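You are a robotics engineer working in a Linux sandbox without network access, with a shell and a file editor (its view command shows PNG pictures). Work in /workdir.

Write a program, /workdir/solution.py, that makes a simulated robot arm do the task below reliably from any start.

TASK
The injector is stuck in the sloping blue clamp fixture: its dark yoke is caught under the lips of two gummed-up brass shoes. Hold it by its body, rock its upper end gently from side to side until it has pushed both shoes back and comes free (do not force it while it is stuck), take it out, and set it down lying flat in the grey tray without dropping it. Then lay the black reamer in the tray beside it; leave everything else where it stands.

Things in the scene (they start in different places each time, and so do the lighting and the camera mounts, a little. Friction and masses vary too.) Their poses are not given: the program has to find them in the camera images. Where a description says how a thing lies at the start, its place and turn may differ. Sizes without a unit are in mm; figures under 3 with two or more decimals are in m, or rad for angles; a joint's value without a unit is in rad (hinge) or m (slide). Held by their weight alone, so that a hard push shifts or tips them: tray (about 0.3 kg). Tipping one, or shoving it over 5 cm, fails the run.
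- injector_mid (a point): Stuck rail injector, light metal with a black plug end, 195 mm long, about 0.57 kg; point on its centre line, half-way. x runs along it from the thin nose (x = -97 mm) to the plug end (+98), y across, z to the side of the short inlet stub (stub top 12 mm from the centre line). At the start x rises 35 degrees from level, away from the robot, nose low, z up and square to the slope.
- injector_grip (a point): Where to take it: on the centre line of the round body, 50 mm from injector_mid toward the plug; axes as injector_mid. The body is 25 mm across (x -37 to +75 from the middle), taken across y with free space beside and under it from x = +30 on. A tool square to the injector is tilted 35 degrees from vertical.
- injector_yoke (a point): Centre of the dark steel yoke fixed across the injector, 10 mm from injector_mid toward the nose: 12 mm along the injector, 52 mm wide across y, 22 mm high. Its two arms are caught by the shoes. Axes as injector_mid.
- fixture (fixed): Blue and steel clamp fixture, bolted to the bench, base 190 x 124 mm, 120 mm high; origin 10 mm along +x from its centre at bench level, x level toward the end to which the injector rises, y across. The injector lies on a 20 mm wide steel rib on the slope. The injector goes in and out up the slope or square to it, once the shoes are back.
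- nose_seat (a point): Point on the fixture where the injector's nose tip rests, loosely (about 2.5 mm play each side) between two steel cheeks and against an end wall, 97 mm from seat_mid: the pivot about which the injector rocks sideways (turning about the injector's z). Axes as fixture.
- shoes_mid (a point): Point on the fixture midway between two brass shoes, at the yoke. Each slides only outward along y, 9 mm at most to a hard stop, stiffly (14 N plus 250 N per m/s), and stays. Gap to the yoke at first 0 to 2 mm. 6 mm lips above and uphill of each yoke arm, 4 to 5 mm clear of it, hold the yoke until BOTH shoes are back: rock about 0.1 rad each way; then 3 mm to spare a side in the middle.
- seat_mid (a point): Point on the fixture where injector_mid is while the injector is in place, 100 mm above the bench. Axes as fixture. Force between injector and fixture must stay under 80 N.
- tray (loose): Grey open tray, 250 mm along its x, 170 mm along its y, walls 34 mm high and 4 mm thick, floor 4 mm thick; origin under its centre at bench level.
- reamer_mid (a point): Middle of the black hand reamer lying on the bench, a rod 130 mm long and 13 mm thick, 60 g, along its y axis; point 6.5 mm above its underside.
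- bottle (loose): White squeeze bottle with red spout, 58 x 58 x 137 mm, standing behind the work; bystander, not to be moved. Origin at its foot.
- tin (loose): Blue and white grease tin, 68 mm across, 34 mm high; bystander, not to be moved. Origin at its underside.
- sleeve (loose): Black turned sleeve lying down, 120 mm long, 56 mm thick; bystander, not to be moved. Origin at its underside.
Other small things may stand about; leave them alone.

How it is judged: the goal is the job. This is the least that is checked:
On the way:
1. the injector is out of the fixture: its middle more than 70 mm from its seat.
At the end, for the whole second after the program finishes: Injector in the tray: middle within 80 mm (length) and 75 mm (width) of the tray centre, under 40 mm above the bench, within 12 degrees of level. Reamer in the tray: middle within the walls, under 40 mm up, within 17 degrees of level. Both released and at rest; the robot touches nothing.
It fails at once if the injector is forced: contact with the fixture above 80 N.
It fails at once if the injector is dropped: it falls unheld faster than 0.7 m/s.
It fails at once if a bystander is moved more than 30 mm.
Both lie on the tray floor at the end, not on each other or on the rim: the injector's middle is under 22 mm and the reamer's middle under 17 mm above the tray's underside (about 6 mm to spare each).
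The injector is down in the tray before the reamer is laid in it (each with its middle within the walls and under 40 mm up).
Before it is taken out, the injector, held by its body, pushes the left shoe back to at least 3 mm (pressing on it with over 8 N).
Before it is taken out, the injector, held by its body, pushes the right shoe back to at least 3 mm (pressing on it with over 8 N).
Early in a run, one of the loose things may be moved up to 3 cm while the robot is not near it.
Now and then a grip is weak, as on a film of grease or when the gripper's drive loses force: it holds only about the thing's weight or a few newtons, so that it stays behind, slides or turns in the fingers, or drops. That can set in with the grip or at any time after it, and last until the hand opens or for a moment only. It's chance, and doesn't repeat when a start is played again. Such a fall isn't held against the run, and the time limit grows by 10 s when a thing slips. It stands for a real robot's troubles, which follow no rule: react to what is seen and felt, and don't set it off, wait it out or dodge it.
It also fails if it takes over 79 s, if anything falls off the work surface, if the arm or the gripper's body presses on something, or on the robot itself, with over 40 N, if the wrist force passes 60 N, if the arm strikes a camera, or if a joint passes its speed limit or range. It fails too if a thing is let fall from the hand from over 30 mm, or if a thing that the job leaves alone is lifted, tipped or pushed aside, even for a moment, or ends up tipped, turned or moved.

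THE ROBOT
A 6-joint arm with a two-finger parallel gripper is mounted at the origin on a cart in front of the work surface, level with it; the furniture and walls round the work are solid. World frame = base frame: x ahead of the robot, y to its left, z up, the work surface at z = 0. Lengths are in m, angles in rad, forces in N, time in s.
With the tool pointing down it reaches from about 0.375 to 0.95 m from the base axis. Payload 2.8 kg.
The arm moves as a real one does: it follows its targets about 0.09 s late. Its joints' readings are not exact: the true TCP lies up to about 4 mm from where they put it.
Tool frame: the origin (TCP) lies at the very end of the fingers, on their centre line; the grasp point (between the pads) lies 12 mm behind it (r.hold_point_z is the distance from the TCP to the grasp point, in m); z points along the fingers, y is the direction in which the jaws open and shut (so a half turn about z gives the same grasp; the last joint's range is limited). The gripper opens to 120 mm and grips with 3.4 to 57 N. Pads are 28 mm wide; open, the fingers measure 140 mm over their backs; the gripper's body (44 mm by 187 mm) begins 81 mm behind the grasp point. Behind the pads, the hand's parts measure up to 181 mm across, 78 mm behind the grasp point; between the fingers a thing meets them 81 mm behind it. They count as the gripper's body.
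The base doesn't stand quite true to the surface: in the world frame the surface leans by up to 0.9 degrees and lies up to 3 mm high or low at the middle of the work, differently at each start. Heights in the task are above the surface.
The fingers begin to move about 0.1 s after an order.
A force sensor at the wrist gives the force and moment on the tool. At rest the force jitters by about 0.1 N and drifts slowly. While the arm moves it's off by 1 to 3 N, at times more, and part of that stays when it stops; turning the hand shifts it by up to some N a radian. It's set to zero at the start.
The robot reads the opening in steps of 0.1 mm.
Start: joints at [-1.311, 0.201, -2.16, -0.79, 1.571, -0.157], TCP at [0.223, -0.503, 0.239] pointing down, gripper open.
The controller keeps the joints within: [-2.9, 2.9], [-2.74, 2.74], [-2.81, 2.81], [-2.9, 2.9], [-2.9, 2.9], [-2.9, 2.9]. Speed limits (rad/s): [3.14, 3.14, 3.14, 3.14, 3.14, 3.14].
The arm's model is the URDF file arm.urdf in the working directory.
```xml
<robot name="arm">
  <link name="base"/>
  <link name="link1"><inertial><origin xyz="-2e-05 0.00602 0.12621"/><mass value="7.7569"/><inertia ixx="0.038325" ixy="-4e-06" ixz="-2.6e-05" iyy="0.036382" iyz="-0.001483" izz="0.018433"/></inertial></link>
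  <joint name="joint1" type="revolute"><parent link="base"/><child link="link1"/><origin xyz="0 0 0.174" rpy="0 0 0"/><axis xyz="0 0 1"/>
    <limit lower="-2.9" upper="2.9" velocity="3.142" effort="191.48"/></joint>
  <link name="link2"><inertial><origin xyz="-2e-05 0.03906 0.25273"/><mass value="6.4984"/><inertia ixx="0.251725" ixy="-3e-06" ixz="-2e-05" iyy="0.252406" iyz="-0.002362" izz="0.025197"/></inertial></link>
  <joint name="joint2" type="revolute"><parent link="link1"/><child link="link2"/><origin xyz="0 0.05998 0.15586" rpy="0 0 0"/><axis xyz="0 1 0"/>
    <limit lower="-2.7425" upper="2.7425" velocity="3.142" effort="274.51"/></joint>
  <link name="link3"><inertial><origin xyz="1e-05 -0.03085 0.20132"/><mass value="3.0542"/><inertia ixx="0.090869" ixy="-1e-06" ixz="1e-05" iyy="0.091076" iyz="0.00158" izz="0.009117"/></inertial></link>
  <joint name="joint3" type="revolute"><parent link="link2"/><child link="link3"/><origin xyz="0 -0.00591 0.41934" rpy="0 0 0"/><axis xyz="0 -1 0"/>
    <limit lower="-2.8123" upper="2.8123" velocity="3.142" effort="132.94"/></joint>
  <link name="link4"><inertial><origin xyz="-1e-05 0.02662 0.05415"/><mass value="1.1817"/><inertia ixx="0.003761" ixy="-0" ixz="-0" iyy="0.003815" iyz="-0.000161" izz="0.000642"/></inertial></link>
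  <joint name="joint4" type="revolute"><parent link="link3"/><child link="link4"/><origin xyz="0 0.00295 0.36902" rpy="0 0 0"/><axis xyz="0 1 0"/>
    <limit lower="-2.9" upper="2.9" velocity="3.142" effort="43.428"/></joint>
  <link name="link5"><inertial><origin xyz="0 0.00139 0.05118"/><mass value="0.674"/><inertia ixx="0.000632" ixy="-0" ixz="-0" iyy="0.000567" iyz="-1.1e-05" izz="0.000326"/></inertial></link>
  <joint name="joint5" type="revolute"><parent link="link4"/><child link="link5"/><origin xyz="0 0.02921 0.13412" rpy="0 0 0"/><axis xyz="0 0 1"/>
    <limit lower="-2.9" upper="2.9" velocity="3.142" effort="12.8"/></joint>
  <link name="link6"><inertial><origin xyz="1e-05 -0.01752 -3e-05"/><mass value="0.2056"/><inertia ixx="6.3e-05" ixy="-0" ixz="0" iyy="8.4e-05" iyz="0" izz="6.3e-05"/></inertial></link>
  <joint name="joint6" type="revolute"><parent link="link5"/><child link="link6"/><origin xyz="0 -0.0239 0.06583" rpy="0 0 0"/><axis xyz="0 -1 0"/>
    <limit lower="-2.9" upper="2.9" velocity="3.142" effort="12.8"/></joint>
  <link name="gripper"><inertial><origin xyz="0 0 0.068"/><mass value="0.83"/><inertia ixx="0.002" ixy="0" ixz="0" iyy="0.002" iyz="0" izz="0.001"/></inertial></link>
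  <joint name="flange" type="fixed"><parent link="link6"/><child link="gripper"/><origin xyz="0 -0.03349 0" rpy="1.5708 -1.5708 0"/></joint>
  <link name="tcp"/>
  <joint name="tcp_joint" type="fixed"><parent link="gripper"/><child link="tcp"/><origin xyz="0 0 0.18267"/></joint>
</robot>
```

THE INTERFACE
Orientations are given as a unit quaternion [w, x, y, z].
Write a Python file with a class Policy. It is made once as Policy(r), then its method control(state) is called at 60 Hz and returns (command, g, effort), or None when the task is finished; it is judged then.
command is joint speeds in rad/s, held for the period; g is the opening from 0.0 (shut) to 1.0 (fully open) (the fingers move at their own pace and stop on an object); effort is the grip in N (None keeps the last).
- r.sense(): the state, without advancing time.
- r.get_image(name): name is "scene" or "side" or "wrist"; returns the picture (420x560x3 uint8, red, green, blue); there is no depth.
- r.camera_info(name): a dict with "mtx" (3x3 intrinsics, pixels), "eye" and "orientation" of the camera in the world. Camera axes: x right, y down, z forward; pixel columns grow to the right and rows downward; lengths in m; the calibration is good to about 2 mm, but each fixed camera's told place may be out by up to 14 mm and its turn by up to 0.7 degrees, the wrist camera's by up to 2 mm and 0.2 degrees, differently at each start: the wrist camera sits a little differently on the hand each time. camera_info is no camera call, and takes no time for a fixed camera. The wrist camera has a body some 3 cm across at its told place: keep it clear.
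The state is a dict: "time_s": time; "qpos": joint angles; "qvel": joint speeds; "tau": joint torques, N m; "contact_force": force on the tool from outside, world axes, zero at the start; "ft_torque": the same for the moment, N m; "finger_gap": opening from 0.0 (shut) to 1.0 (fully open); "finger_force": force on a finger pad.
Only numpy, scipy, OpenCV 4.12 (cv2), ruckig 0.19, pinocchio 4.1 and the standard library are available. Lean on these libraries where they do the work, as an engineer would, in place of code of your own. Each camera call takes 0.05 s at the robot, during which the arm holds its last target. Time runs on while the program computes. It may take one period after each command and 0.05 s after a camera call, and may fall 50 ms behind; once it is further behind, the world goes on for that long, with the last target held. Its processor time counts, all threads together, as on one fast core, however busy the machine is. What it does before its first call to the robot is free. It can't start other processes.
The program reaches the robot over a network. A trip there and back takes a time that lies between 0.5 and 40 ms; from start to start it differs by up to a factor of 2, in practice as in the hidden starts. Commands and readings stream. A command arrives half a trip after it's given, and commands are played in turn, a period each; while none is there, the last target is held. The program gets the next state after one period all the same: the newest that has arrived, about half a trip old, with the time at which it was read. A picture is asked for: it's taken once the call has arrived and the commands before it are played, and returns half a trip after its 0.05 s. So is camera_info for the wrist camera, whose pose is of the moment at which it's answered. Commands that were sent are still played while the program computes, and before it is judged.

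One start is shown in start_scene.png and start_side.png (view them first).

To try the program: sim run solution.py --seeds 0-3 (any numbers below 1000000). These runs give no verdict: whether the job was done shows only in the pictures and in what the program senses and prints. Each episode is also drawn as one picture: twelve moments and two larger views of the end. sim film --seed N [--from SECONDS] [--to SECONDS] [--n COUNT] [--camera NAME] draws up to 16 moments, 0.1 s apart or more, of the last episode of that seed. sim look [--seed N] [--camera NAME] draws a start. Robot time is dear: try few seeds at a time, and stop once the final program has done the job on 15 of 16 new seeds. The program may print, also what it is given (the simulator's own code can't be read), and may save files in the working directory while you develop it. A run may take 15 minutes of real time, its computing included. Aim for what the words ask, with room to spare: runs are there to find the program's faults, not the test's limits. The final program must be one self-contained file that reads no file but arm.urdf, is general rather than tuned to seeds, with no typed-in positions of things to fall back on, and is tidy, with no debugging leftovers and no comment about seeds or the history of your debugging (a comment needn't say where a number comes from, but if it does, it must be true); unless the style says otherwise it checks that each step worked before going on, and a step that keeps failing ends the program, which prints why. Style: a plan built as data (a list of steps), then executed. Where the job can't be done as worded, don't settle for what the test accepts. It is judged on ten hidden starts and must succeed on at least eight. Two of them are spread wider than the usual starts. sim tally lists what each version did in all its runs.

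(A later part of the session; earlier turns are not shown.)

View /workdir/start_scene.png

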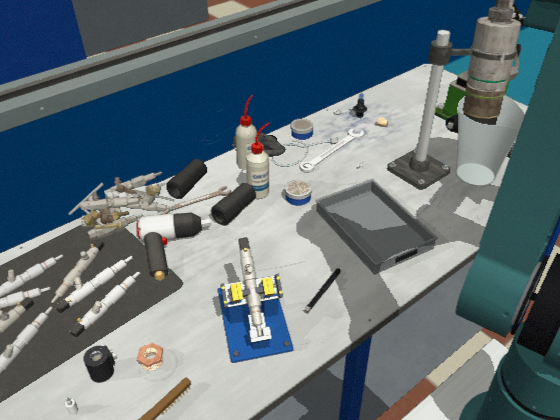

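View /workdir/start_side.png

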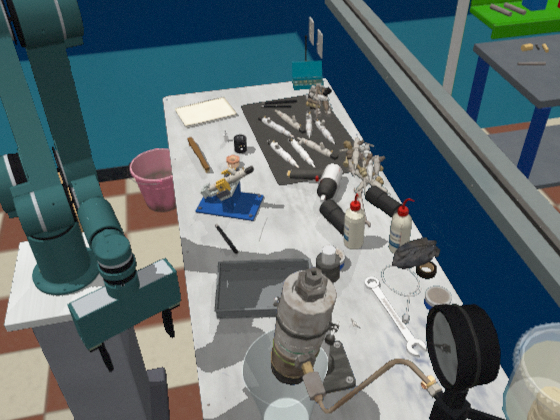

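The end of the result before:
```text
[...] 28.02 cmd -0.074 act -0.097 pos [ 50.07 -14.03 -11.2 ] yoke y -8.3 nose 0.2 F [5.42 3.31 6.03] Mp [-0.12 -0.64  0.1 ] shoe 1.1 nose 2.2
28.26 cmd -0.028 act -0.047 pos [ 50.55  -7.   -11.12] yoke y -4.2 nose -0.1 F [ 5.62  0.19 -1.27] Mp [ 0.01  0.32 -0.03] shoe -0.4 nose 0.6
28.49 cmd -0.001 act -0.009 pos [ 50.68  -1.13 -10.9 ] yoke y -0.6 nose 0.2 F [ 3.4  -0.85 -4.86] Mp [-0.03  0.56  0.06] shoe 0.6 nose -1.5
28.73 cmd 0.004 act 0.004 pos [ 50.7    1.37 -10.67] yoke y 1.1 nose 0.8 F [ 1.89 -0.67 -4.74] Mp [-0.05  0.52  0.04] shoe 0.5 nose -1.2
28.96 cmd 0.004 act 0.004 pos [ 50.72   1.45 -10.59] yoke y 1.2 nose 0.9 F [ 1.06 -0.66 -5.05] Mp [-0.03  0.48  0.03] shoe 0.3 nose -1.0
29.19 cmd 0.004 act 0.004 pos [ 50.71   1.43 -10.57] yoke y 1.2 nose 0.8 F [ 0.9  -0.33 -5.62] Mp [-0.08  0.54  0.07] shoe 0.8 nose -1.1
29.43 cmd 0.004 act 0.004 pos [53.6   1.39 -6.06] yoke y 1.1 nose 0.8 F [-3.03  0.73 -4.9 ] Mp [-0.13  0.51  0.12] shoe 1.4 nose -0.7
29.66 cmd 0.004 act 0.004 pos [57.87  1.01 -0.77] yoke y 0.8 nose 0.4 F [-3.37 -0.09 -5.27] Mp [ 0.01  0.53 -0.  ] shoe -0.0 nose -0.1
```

```bash
cd /workdir; PYTHONPATH=dev python3 - <<'E'
from ed import *
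rep('''                if load > STOP_FORCE + (0 if travel > 0.006 else 10) or side * yoke > 2.2 * SHOE_TRAVEL:
                    break
''','''                if load > STOP_FORCE + (0 if travel > 0.006 else 10) or travel > 0.015 or side * yoke > 0.028:
                    break
''')
rep("(-0.002, -0.006, -0.002), (0.002, 0.006, 0.002))","(-0.002, -0.005, -0.002), (0.003, 0.005, 0.002))")
rep("15.0, np.pi, 0.46)","15.0, np.pi, 0.38)")
rep("near_match > 1.15 * thing.good_match and self.could_rest(near)","near_match > thing.sure_match and self.could_rest(thing, near)")
rep("turn_range good_match","turn_range good_match sure_match")
rep("np.pi, 0.40)","np.pi, 0.40, 0.46)"); rep("np.pi, 0.38)","np.pi, 0.38, 0.53)")
rep("near_match + 0.08","near_match + 0.1")
rep("self.could_rest(pose)]","self.could_rest(thing, pose)]"); rep("self.could_rest(guess)]","self.could_rest(thing, guess)]")
between("    def could_rest","    def identify",'''    def could_rest(self, thing, pose):
        """Whether a thing in this pose has something to lie on, and is not just a wall of the tray."""
        over_fixture = np.all(np.abs(to_local(self.fixture, pose[:3])[:2]) < (0.11, 0.09))
        axis = to_world(pose, np.outer((-0.04, 0.0, 0.04), (1, 0, 0)))
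        in_wall = sum(clearance([point], [(self.tray, TRAY_BOXES)]) < 0.002 for point in axis) > 1
        return -0.012 < pose[2] - self.tray[2] < (0.16 if over_fixture else 0.05) and not in_wall

''')
rep("if quality < 0.25:\n            raise StepFailed(\"the tray does","if quality < 0.2:\n            raise StepFailed(\"the tray does")
rep("fixture_match < 0.3 or tray_match < 0.3","fixture_match < 0.25 or tray_match < 0.25")
between("        self.spot = self.tray_spot(thing)\n        yield from arm.move(at_height(hand_at(self.spot","    def lay(",'''        self.spot = self.tray_spot(thing)
        if thing is INJECTOR:
            over_middle = pose_of(self.tray[:3], self.spot[3])
            yield from arm.move(at_height(hand_at(over_middle, self.grasp.in_thing), height), **gently)
            view = yield from arm.picture()
            self.feel_injector()
            self.measure_tray([view])
            self.spot = self.tray_spot(thing)
        else:
            yield from arm.move(at_height(hand_at(self.spot, self.grasp.in_thing), height), **gently)

''')
rep('''            if np.linalg.norm(hand[:2] - arm.pose[:2]) > 0.012 or abs(hand[3] - arm.pose[3]) > 0.1:
                yield from arm.move(at_height(hand, arm.pose[2]), speed=0.2, accel=0.6, watch=watch)
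            try:
''','''            if thing is INJECTOR:
                yield from arm.move(at_height(hand, arm.pose[2]), speed=0.2, accel=0.6, watch=watch)
                yield from arm.wait(0.2)
            try:
''')
save()
E
. dev/mk.sh; mk A "[('carry injector',2.4,.3,'drop'),('carry reamer',1.5,.3,'drop')]"; mk B "[('carry injector',0.2,.3,'drop')]"
sim run dev/fA.py --seeds 2 > A.txt & sim run dev/fB.py --seeds 11 > B.txt ; wait; cat A.txt B.txt
```

```text
seed 2: ran (76.21 s, 2.5 s of it while the program computed)
  peaks (forces smoothed over 0.04 s; joint_speed as a share of its limit): {'wrist_N': 17.9, 'joint_speed': 0.54}
  printed:
      0.0 survey
         best plate_edges [ 0.4965  0.1881  0.007  -0.2462  0.    ] 0.65
         best tray_edges [ 0.5251 -0.1371  0.     -0.2281  0.    ] 0.73
         search [array([0.4856, 0.0521, 0.0065, 2.3298])]
      3.4 measure_fixture
         fit plate_edges [ 0.4974  0.1873  0.0042 -0.258   0.    ] 0.58
         fit injector_edges [ 0.4997  0.1862  0.1025 -0.2621  0.6109] 0.62
      6.0 grip injector
      9.2 rock
      17.8 take_out
         overhang 0.0349 weight 5.61
      20.0 carry injector
         overhang 0.0426 weight 5.61
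      >>> fault ('carry injector', 2.4, 0.3, 'drop') 22.4333
    22.9 s, carry the injector to the tray: the injector slipped out of the fingers
      22.9 check injector
      22.9 locate injector
         best injector_edges [ 0.5152 -0.0809  0.0412 -0.3381  0.0376] 0.19
         search [array([ 0.5517, -0.028 ,  0.0125,  2.0102])]
         fit injector_edges [ 0.5488 -0.0285  0.0229  1.9438 -0.1914] 0.46
         fit injector_edges [ 0.5974 -0.1157  0.0392  1.9084 -0.2064] 0.34
         fit injector_edges [ 0.5351 -0.0599  0.0082  3.5853  0.0023] 0.28
         fit injector_edges [ 0.5215 -0.0376  0.0391  1.3806 -0.5343] 0.37
         fit injector_edges [ 0.4852 -0.0818  0.0148 -0.1714  0.4906] 0.31
         best tray_edges [ 0.5284 -0.1849 -0.0009 -0.1512  0.    ] 0.50
    24.9 s, check the injector: the injector is not in the tray
      24.9 grip injector
    30.1 s, grip the injector: the jaws stopped at 20 mm
      30.1 check injector
      30.1 locate injector
         best injector_edges [ 0.5382 -0.0379  0.0028  1.8068 -0.2004] 0.26
         search [array([ 0.5766, -0.0388,  0.0125,  5.409 ])]
         fit injector_edges [ 0.5759 -0.038   0.0075  5.4191 -0.0086] 0.55
         fit injector_edges [ 0.51    0.1152  0.0302  4.9482 -0.3628] 0.30
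         fit injector_edges [ 0.5994 -0.0237  0.0029  5.1008  0.0275] 0.32
         fit injector_edges [ 0.4755  0.0771  0.0023  2.2155 -0.0551] 0.31
         fit injector_edges [ 0.5348 -0.0337  0.0208  1.8008 -0.2508] 0.26
    33.3 s, check the injector: the injector is not in the tray
      33.3 grip injector
      38.3 rock
      38.3 take_out
      40.5 carry injector
         overhang 0.0138 weight 5.85
         overhang 0.0121 weight 5.85
         best tray_edges [ 0.5288 -0.1867 -0.0009 -0.1703  0.    ] 0.57
      43.4 lay injector
      47.7 check injector
      47.7 locate injector
         best injector_edges [ 0.5336 -0.1581  0.0134 -0.1713  0.0031] 0.55
         best tray_edges [ 0.5281 -0.1865 -0.0013 -0.1641  0.    ] 0.71
      50.5 locate reamer
         best reamer_edges [0.4935 0.0762 0.0032 2.2041 0.079 ] 0.73
      52.9 grip reamer
      57.4 carry reamer
      >>> fault ('carry reamer', 1.5, 0.3, 'drop') 58.9583
    59.5 s, carry the reamer to the tray: the reamer slipped out of the fingers
      59.5 check reamer
      59.5 locate reamer
         best reamer_edges [ 0.5378 -0.11    0.03    2.9586  0.1199] 0.17
         search [array([ 0.4423, -0.0639,  0.0065,  2.9446])]
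         fit reamer_edges [ 0.4445 -0.0623  0.0054  2.9475  0.0583] 0.71
         fit reamer_edges [ 0.4445 -0.0624  0.0052  2.9483  0.0592] 0.71
         fit reamer_edges [ 0.4445 -0.0624  0.0053  2.9478  0.057 ] 0.71
         fit reamer_edges [ 0.4445 -0.0624  0.0054  2.9474  0.0589] 0.71
         fit reamer_edges [ 0.5661 -0.1155  0.0258  2.9769  0.0052] 0.21
         best tray_edges [ 0.5278 -0.1866 -0.0015 -0.1602  0.    ] 0.49
    61.3 s, check the reamer: the reamer is not in the tray
      61.3 grip reamer
      66.3 carry reamer
      68.5 lay reamer
      71.9 check reamer
      71.9 locate reamer
         best reamer_edges [ 0.5245 -0.2183  0.0015  2.9798 -0.0405] 0.61
         best tray_edges [ 0.5278 -0.1885 -0.0014 -0.1659  0.    ] 0.74
    Done: the injector and the reamer lie in the tray.
    data/r_218417_86.pkl max q [1.3114 0.959  2.6593 2.336  1.783  1.1368]
    rock: shoe -28 29 nose 15 sum 42 yoke 9.2 -9.6 end -1.0
    reamer in tray [ 0.0017 -0.03    0.0029] -3.14 -0.04
    injector in tray [0.0007 0.0309 0.0148] -0.01 0.00
seed 2 drawn, picture: /workdir/pics/film_12_2.png
1 run
seed 11: ran (69.7 s, 1.17 s of it while the program computed)
  peaks (forces smoothed over 0.04 s; joint_speed as a share of its limit): {'wrist_N': 17.58, 'joint_speed': 0.57}
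  printed:
      0.0 survey
         best plate_edges [ 0.4734  0.1757  0.007  -0.472   0.    ] 0.64
         best tray_edges [ 0.5723 -0.2455  0.     -0.1806  0.    ] 0.65
         search [array([0.5501, 0.0035, 0.0065, 0.7869])]
      3.4 measure_fixture
         fit plate_edges [ 0.4738  0.1778 -0.0014 -0.4818  0.    ] 0.61
         fit injector_edges [ 0.4761  0.1789  0.0927 -0.4828  0.6109] 0.59
      6.0 grip injector
      9.1 rock
      17.3 take_out
         overhang 0.0423 weight 5.69
      19.5 carry injector
      >>> fault ('carry injector', 0.2, 0.3, 'drop') 19.7417
    20.3 s, carry the injector to the tray: the injector slipped out of the fingers
      20.3 check injector
      20.3 locate injector
         best injector_edges [ 0.4745  0.1769  0.0923 -0.479   0.5787] 0.60
    22.2 s, check the injector: the injector is not in the tray
      22.2 grip injector
      24.8 rock
      24.8 take_out
         overhang 0.0331 weight 5.52
      27.1 carry injector
         overhang 0.0465 weight 5.52
         overhang 0.0454 weight 5.52
         best tray_edges [ 0.576  -0.2681 -0.0084 -0.1875  0.    ] 0.45
      31.2 lay injector
      34.9 check injector
      34.9 locate injector
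         best injector_edges [ 0.5826 -0.2389  0.0136 -0.1877 -0.0107] 0.57
         best tray_edges [ 0.5843 -0.2651 -0.0123 -0.1842  0.    ] 0.61
    37.8 s, check the injector: the injector does not lie flat on the tray's floor
      37.8 grip injector
      42.6 rock
      42.6 take_out
         overhang 0.0460 weight 5.65
      44.8 carry injector
         overhang 0.0447 weight 5.65
         overhang 0.0434 weight 5.65
         best tray_edges [ 0.5823 -0.2631 -0.0123 -0.1893  0.    ] 0.52
      46.8 lay injector
      50.1 check injector
      50.1 locate injector
         best injector_edges [ 0.5872 -0.2343  0.0138 -0.1942 -0.0343] 0.54
         best tray_edges [ 0.5842 -0.2654 -0.0126 -0.181   0.    ] 0.60
    53.0 s, check the injector: the injector does not lie flat on the tray's floor
      53.0 grip injector
      57.8 rock
      57.8 take_out
         overhang 0.0469 weight 5.78
      60.0 carry injector
         overhang 0.0450 weight 5.78
         overhang 0.0428 weight 5.78
         best tray_edges [ 0.5823 -0.2637 -0.0126 -0.1856  0.    ] 0.52
      62.0 lay injector
      65.4 check injector
      65.4 locate injector
         best injector_edges [ 0.5881 -0.2347  0.0138 -0.1902 -0.02  ] 0.53
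         best tray_edges [ 0.5847 -0.2653 -0.0132 -0.1848  0.    ] 0.60
    68.2 s, check the injector: the injector does not lie flat on the tray's floor
    Stopping: 'check the injector' keeps failing.
    data/r_218429_19.pkl max q [1.3115 0.9423 2.6577 2.2999 1.7747 0.789 ]
    rock: shoe -27 28 nose 12 sum 40 yoke 10.4 -9.5 end -0.0
    reamer in tray [-0.0834  0.2579  0.0197] 0.97 0.00
    injector in tray [-0.0023  0.0307  0.0269] -0.01 -0.02
seed 11 drawn, picture: /workdir/pics/film_13_11.png
1 run
```

```bash
cd /workdir; python3 dev/n.py data/r_218417_86.pkl 4 5 6 7 11 12; cp n.png n1.png; cat > dev/o.py <<'E'
import sys,pickle,numpy as np,glob
sys.path.insert(0,'.')
from solution import *
np.set_printoptions(precision=4,suppress=True,linewidth=190)
for f in sorted(glob.glob('data/r_*')):
    D=pickle.load(open(f,'rb'));L=D['log'];mk=D['marks']+[(L[-1,0],'')]
    lows=[(n,round(L[(L[:,0]>t)&(L[:,0]<=t2),9].min()*1e3,1)) for (t,n),(t2,_) in zip(mk,mk[1:]) if n in('lay','grip') and t2>t]
    print(f,'bench %.1f'%(D['fixture'][2]*1e3-7),'tray %.1f'%(D['tray'][2]*1e3),'inj %.1f'%(D['poses']['injector'][2]*1e3-16.5),'rm %.1f'%(D['poses']['reamer'][2]*1e3-10.5),[(n,float(z)) for n,z in lows if z<60])
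D=pickle.load(open('data/r_218429_19.pkl','rb'));W=[View(*a) for a in D['shots']];tr=D['tray'];O=[]
for v in W[-3:]:
    s=.0004;R=rotation(tr)
    A=np.vstack([np.c_[-R[:,1]*s,-R[:,0]*s,np.r_[tr[:2],0.034+.001]+R[:,0]*.15+R[:,1]*.11],[0,0,1]])
    o=cv2.convertScaleAbs(cv2.warpPerspective(v.rgb,v.matrix@A,(550,750),flags=cv2.WARP_INVERSE_MAP|cv2.INTER_CUBIC),alpha=2.0)
    cv2.rectangle(o,(56,56),(494,694),(255,0,0)); O.append(o)
cv2.imwrite('m.png',np.hstack(O)[...,::-1])
for z in (-.012,-.006,0,.003):
    g=tr.copy();g[2]=z;print(fit(tray_edges,W[-2:],g,(.004,.004,0,.02,0),(.003,.0015)))
E
python3 dev/o.py
```

View /workdir/m.png

View /workdir/n1.png

```text
data/r_217303_14.pkl bench -0.8 tray 3.4 inj -0.5 rm -1.8 [('lay', 6.3), ('grip', 0.3), ('lay', 4.7)]
data/r_217753_59.pkl bench 1.0 tray 1.3 inj -10.8 rm -4.7 [('lay', 2.1), ('grip', 5.5), ('lay', 8.8)]
data/r_217754_23.pkl bench 0.8 tray -1.5 inj 2.3 rm 1.0 [('lay', 6.0), ('grip', 4.2), ('lay', 9.2)]
data/r_217936_45.pkl bench -1.4 tray 2.8 inj 1.9 rm -1.3 [('lay', 13.4), ('grip', 2.1), ('lay', 8.3)]
data/r_217951_62.pkl bench -2.6 tray -0.7 inj -1.9 rm 16.5 [('lay', 1.6), ('grip', 53.7), ('grip', 54.4), ('grip', 53.8), ('grip', 53.7)]
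data/r_218236_34.pkl bench -0.1 tray 6.7 inj -1.2 rm -0.9 [('grip', -1.1), ('lay', 4.7)]
data/r_218417_86.pkl bench -2.8 tray -1.4 inj -3.1 rm -9.0 [('grip', 2.4), ('grip', -2.3), ('lay', 5.6), ('grip', -1.1), ('grip', -1.9), ('lay', 2.6)]
data/r_218429_19.pkl bench -8.4 tray -13.2 inj -2.7 rm -4.0 [('lay', 0.9), ('grip', 0.9), ('lay', 6.7), ('grip', 0.9), ('lay', 6.7)]
(array([ 0.5845, -0.2652, -0.012 , -0.1818,  0.    ,  0.    ]), 0.6015172004699707)
(array([ 0.5789, -0.2648, -0.006 , -0.1886,  0.    ,  0.    ]), 0.5517868995666504)
(array([ 0.5804, -0.2665,  0.    , -0.1889,  0.    ,  0.    ]), 0.6377385854721069)
(array([ 0.5782, -0.2691,  0.003 , -0.1834,  0.    ,  0.    ]), 0.5760359764099121)
```

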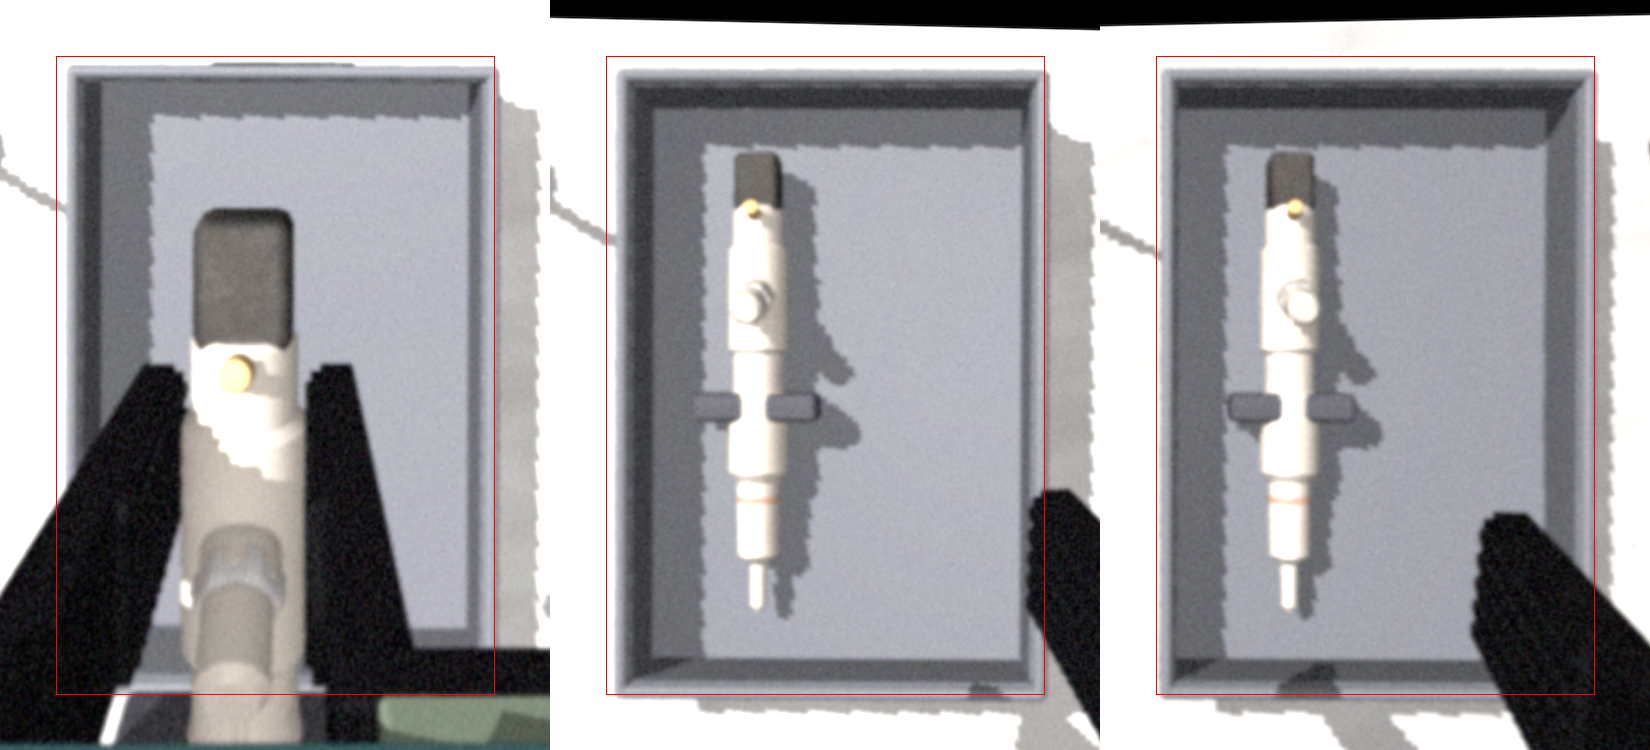

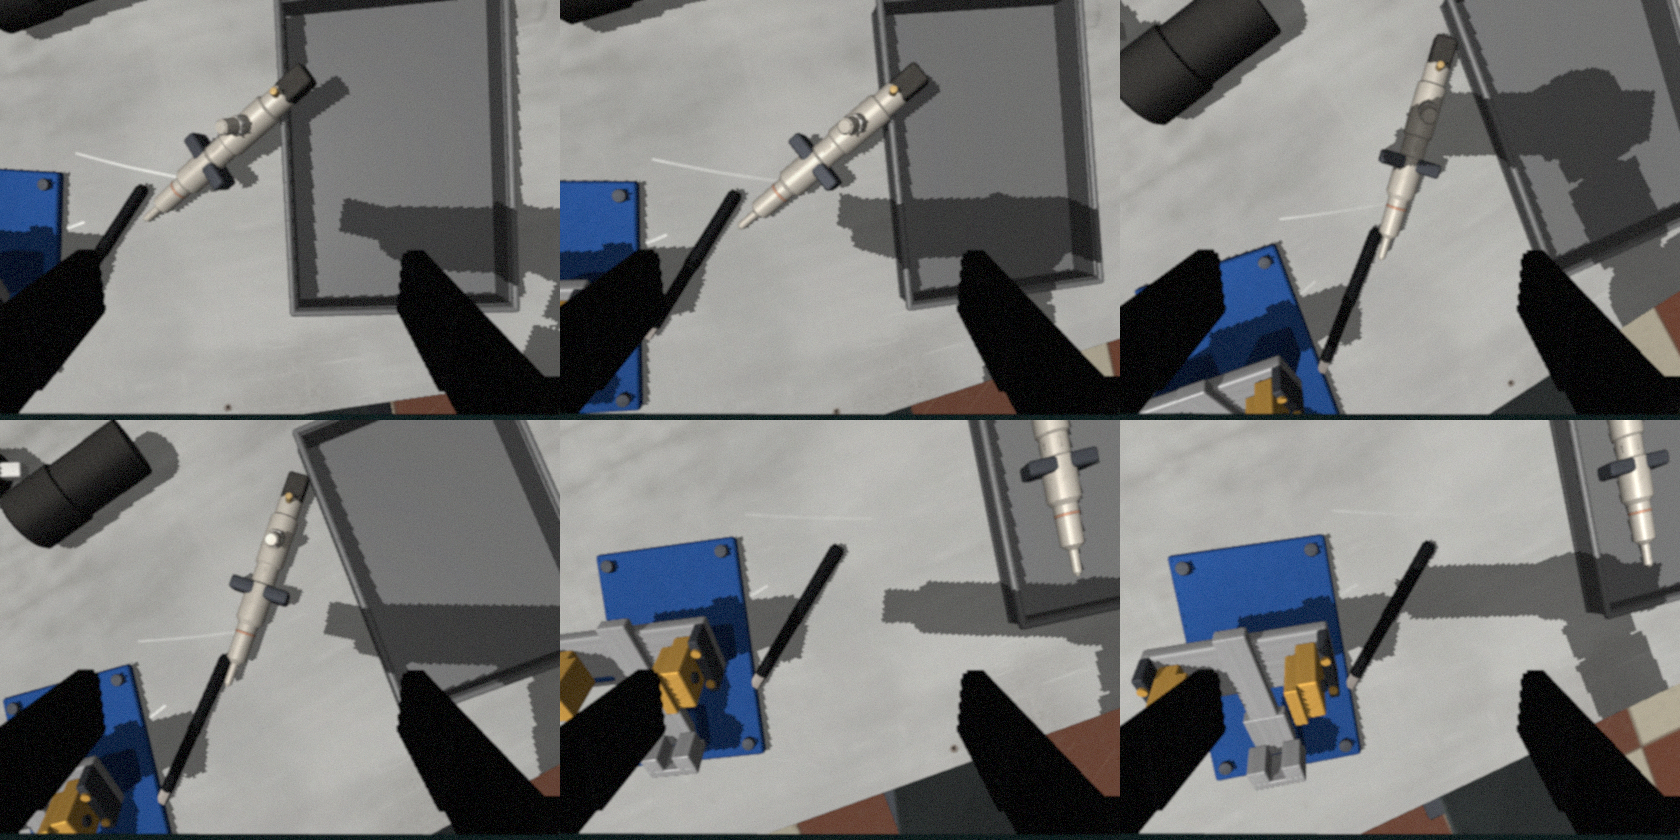

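```bash
cd /workdir; PYTHONPATH=dev python3 - <<'E'
from ed import *
rep("PLATE_TOP = 0.007 ","PLATE_TOP = 0.006 "); rep("[0.0035, 0.0, 0.093])  ","[0.003, 0.0, 0.095])   ")
rep("        spread = (0.004, 0.004, 0.003 if len(views) > 1 else 0, 0.02, 0)\n","")
between("        guesses = scan(tray_edges(0.005)","        if quality < 0.2:",'''        guesses = scan(tray_edges(0.005), views[-1], z, yaw + np.radians(np.arange(-21, 22, 3)), 3,
                       (x - 0.07, x + 0.07, y - 0.07, y + 0.07))
        tray, quality = best_fit(tray_edges, views, [self.tray] + guesses, (0.004, 0.004, 0, 0.02, 0),
                                 (0.003, 0.002, 0.0015))
''')
rep("self.tray[2] = self.fixture[2] - PLATE_TOP","self.tray[2] = (self.fixture[2] - PLATE_TOP) / 2     # the bench may lean: split the difference")
rep("""        self.poses[thing.name] = self.spot
""","""        self.tray[2] += np.clip(0.7 * (arm.pose[2] - hand[2]), -0.007, 0.005)
        self.poses[thing.name] = self.spot
""")
rep("> 0.009 or abs(pose[4])","> 0.010 or abs(pose[4])")
rep("def grid_points",'''def end_for_end(pose, about=0.0):
    """The pose turned half round about a point on its x axis."""
    return pose_of(to_world(pose, (2 * about, 0, 0)), wrap(pose[3] + np.pi), -pose[4])


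def grid_points''')
rep("expected * [1, 1, 1, 1, -1, 1] + [0, 0, 0, np.pi, 0, 0]","end_for_end(expected)")
rep('''        fits = [fit(thing.shape, views, guess, (0.008''','''        guesses = self.search(thing, views[0], area, (0.0, 0.08))[:3] + [near]
        if thing is INJECTOR:
            guesses += [end_for_end(guess, YOKE_X) for guess in guesses[:2]]
        fits = [fit(thing.shape, views, guess, (0.008''')
rep("for guess in self.search(thing, views[0], area, (0.0, 0.08))[:4] + [near]]","for guess in guesses]")
between("        above, views = pose_of([*target[:2], height]","        first = np.copysign","""        above, views = pose_of([target[0], max(target[1], RIGHTMOST_EYE + 0.06), height], target[3]), []
""")
rep("CAMERA_TILT = ","RIGHTMOST_EYE = -0.32                        # keeps the hand away from the tall stand at that end\nCAMERA_TILT = ")
rep('''            pose = pose_of(pose[:3], pose[3], 0.0 if on_floor else pose[4])
''','''            if on_floor:
                in_tray = np.all(np.abs(to_local(self.tray, pose[:3])[:2]) < TRAY_HALF)
                lying = self.tray[2] + TRAY_WALL * in_tray + thing.radius
                pose = pose_of([*pose[:2], max(pose[2], lying)], pose[3])
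''')
rep("touch_down(hand[2] - 0.016, 3.5)","touch_down(hand[2] - 0.020, 3.5)")
save()
E
cat > dev/q.py <<'E'
import sys,pickle,numpy as np,glob
sys.path.insert(0,'.')
import solution
from solution import *
np.set_printoptions(precision=4,suppress=True,linewidth=190)
f0=solution.fit
def fit(sh,v,*a,**k):
    r=f0(sh,v,*a,**k)
    if len(v)>1: print('   ',r)
    return r
solution.fit=fit
D=pickle.load(open('data/r_218417_86.pkl','rb'));W=[View(*a) for a in D['shots']]
P=Policy(None);P.fixture=D['fixture'];P.tray=pose_of([.525,-.137,0],-.228)
print(P.identify(INJECTOR,W[4:6],pose_of([.52,-.08,.0125],-.25)))
E
python3 dev/q.py
```

```text
    (array([ 0.5317, -0.0928,  0.0022, -0.3293,  0.0691,  0.    ]), 0.2181815356016159)
    (array([ 0.5003,  0.1865,  0.0992, -0.258 ,  0.6109,  0.    ]), 0.0)
    (array([ 0.5488, -0.0284,  0.0225,  1.9442, -0.1901,  0.    ]), 0.45875900983810425)
    (array([ 0.5973, -0.1153,  0.0418,  1.9115, -0.2363,  0.    ]), 0.3382900059223175)
    (array([ 0.535 , -0.0599,  0.009 ,  3.5854, -0.0075,  0.    ]), 0.28405264019966125)
    (array([ 0.5582, -0.0974,  0.0005, -0.3271,  0.0643,  0.    ]), 0.289922833442688)
    (array([ 0.5562, -0.0461,  0.0312, -1.1421,  0.2441,  0.    ]), 0.5372602343559265)
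    (array([ 0.5993, -0.1333,  0.0301, -1.0939,  0.0013,  0.    ]), 0.2736152410507202)
[ 0.5562 -0.0461  0.0312 -1.1421  0.2441  0.    ]
```

```bash
cd /workdir; cat > dev/ends.py <<'E'
import sys,glob,cv2,numpy as np,os
I=[]
for s in sys.argv[1:]:
    f=max(glob.glob(f'pics/film_*_{s}.png'),key=os.path.getmtime); im=cv2.imread(f)[675:1125]; im=cv2.resize(im,(900,338),interpolation=cv2.INTER_AREA); cv2.putText(im,s,(5,45),0,1,(0,0,255),2); I.append(im)
if len(I)%2: I.append(I[0]*0)
cv2.imwrite('m.png',np.vstack([np.hstack(I[i:i+2]) for i in range(0,len(I),2)]))
E
cat solution.py dev/tail.py > dev/run.py; sim run dev/run.py --seeds 0,3,14,23 | grep -v "^ *[0-9.]* [a-z_]*\( [a-z]*\)\?$"; python3 dev/ends.py 0 3 14 23
```

View /workdir/m.png

```text
seed 0: ran (46.62 s, 0.94 s of it while the program computed)
  peaks (forces smoothed over 0.04 s; joint_speed as a share of its limit): {'wrist_N': 17.12, 'joint_speed': 0.55}
  printed:
         best plate_edges [0.5121 0.0942 0.006  0.1753 0.    ] 0.77
         best tray_edges [ 0.6099 -0.181   0.     -0.0913  0.    ] 0.83
         search [array([ 0.6312, -0.0145,  0.0065,  2.822 ])]
         fit plate_edges [0.5131 0.0933 0.0087 0.1717 0.    ] 0.58
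         fit injector_edges [0.5151 0.0928 0.1059 0.153  0.6109] 0.58
         overhang 0.0332 weight 5.47
         overhang 0.0442 weight 5.47
         overhang 0.0433 weight 5.47
         best tray_edges [ 0.6212 -0.169   0.0013 -0.094   0.    ] 0.51
         best injector_edges [ 0.6241 -0.1389  0.016  -0.0938 -0.008 ] 0.57
         best tray_edges [ 0.6203 -0.1691  0.0012 -0.0906  0.    ] 0.64
         best reamer_edges [ 0.6418 -0.0186  0.0079 -0.3303 -0.0307] 0.76
         best reamer_edges [ 0.6069 -0.209   0.0063  3.0519 -0.0048] 0.66
         best tray_edges [ 0.6194 -0.1748  0.0005 -0.0926  0.    ] 0.63
    Done: the injector and the reamer lie in the tray.
    data/r_218605_89.pkl max q [1.3114 0.9742 2.5195 2.4097 1.7779 0.5106]
    rock: shoe -27 28 nose 15 sum 41 yoke 8.8 -10.4 end -1.0
    reamer in tray [-0.0093 -0.0352  0.0058] -3.14 -0.00
    injector in tray [0.0013 0.0362 0.0155] -0.00 -0.01
seed 3: ran (56.65 s, 1.58 s of it while the program computed)
  peaks (forces smoothed over 0.04 s; joint_speed as a share of its limit): {'wrist_N': 18.48, 'joint_speed': 0.52}
  printed:
         best plate_edges [ 0.4869 -0.2822  0.006   0.1799  0.    ] 0.60
         best tray_edges [ 0.4736  0.1764  0.     -0.1659  0.    ] 0.73
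         search [array([ 0.5704, -0.0464,  0.0065,  2.0471])]
         fit plate_edges [ 0.4869 -0.284  -0.0011  0.1822  0.    ] 0.57
         fit injector_edges [ 0.4873 -0.2847  0.0938  0.1915  0.6109] 0.60
         overhang 0.0301 weight 5.58
         overhang 0.0493 weight 5.58
         overhang 0.0502 weight 5.58
         best tray_edges [ 0.4595  0.1795 -0.0035 -0.1684  0.    ] 0.47
         best injector_edges [ 0.4627  0.2103  0.0112 -0.1677  0.0053] 0.53
         best tray_edges [ 0.4583  0.1819 -0.0051 -0.1646  0.    ] 0.61
         best reamer_edges [ 0.5732 -0.0502  0.0016 -1.0947  0.002 ] 0.74
    38.4 s, grip the reamer: the grip is weak
         best reamer_edges [ 0.5774 -0.0588  0.0006 -1.0959 -0.0125] 0.76
    41.5 s, check the reamer: the reamer is not in the tray
         best reamer_edges [ 0.4514  0.1432  0.0067 -0.1671 -0.0135] 0.71
         best tray_edges [ 0.4577  0.18   -0.0046 -0.1714  0.    ] 0.65
    Done: the injector and the reamer lie in the tray.
    data/r_218620_99.pkl max q [1.3114 0.8687 2.6385 2.0282 2.0948 1.0126]
    rock: shoe -26 31 nose 17 sum 45 yoke 10.1 -9.9 end -0.3
    reamer in tray [ 0.     -0.0373  0.0113] 0.00 -0.01
    injector in tray [-0.0003  0.0307  0.0157] 0.00 0.01
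seed 14: ran (51.54 s, 1.05 s of it while the program computed)
  peaks (forces smoothed over 0.04 s; joint_speed as a share of its limit): {'wrist_N': 16.61, 'joint_speed': 0.56}
  printed:
         best plate_edges [ 0.4615 -0.1693  0.006  -0.0141  0.    ] 0.55
         best tray_edges [0.5036 0.2302 0.     0.1103 0.    ] 0.69
         search [array([0.5689, 0.0646, 0.0065, 1.3877])]
         fit plate_edges [ 0.4617 -0.1691  0.0042 -0.0055  0.    ] 0.53
         fit injector_edges [ 0.4635 -0.1695  0.1014 -0.0089  0.6109] 0.57
         overhang 0.0247 weight 5.28
         overhang 0.0501 weight 5.28
         overhang 0.0505 weight 5.28
         best tray_edges [ 0.5062  0.2305 -0.0009  0.0995  0.    ] 0.44
         best injector_edges [ 0.498   0.2604  0.0132  0.1032 -0.0099] 0.52
         best tray_edges [ 0.5056  0.2295 -0.0021  0.1109  0.    ] 0.56
         best reamer_edges [0.553  0.0579 0.0015 1.395  0.0016] 0.54
         best reamer_edges [0.5205 0.1913 0.0078 0.1124 0.0211] 0.51
         search [array([0.5104, 0.1905, 0.0065, 0.096 ])]
         fit reamer_edges [0.521  0.1913 0.0074 0.1117 0.0152] 0.51
         fit reamer_edges [0.521  0.1913 0.0074 0.112  0.0165] 0.51
         fit reamer_edges [0.5208 0.1913 0.0073 0.1121 0.0207] 0.51
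         best tray_edges [ 0.5053  0.2292 -0.0024  0.1157  0.    ] 0.66
    Done: the injector and the reamer lie in the tray.
    data/r_218620_13.pkl max q [1.3115 0.9944 2.5778 2.4741 1.9595 1.4461]
    rock: shoe -26 29 nose 15 sum 43 yoke 11.1 -9.8 end -0.2
    reamer in tray [ 0.0107 -0.0394  0.0102] -0.00 0.02
    injector in tray [-0.0037  0.0318  0.0156] -0.01 -0.01
seed 23: ran (47.79 s, 1.03 s of it while the program computed)
  peaks (forces smoothed over 0.04 s; joint_speed as a share of its limit): {'wrist_N': 18.6, 'joint_speed': 0.53}
  printed:
         best plate_edges [ 0.5271 -0.2773  0.006   0.0483  0.    ] 0.75
         best tray_edges [ 0.5002  0.1352  0.     -0.021   0.    ] 0.66
         search [array([ 0.6413, -0.0025,  0.0065,  0.8279])]
         fit plate_edges [ 0.5275 -0.2747  0.0103  0.0459  0.    ] 0.60
         fit injector_edges [ 0.5296 -0.2737  0.1047  0.0418  0.6109] 0.62
         overhang 0.0392 weight 5.79
         overhang 0.0453 weight 5.79
         overhang 0.0437 weight 5.79
         best tray_edges [ 0.509   0.135   0.0021 -0.0247  0.    ] 0.44
         best injector_edges [ 0.5088  0.1661  0.0177 -0.0363 -0.0094] 0.53
         best tray_edges [ 0.5074  0.1342  0.0013 -0.0239  0.    ] 0.57
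         best reamer_edges [ 0.6244 -0.016   0.0094 -2.3145  0.0242] 0.72
         best reamer_edges [ 0.5065  0.1035  0.0125  3.1214 -0.0312] 0.58
         best tray_edges [ 0.5072  0.135   0.001  -0.0265  0.    ] 0.63
    Done: the injector and the reamer lie in the tray.
    data/r_218608_28.pkl max q [1.3115 0.8761 2.579  2.0555 2.014  1.0544]
    rock: shoe -25 30 nose 16 sum 45 yoke 10.6 -9.3 end -0.2
    reamer in tray [ 0.0002 -0.0315  0.0115] -3.14 -0.03
    injector in tray [0.0008 0.0312 0.0167] -0.01 -0.01
seed 0 drawn, picture: /workdir/pics/film_17_0.png
seed 3 drawn, picture: /workdir/pics/film_17_3.png
seed 14 drawn, picture: /workdir/pics/film_17_14.png
seed 23 drawn, picture: /workdir/pics/film_17_23.png
```

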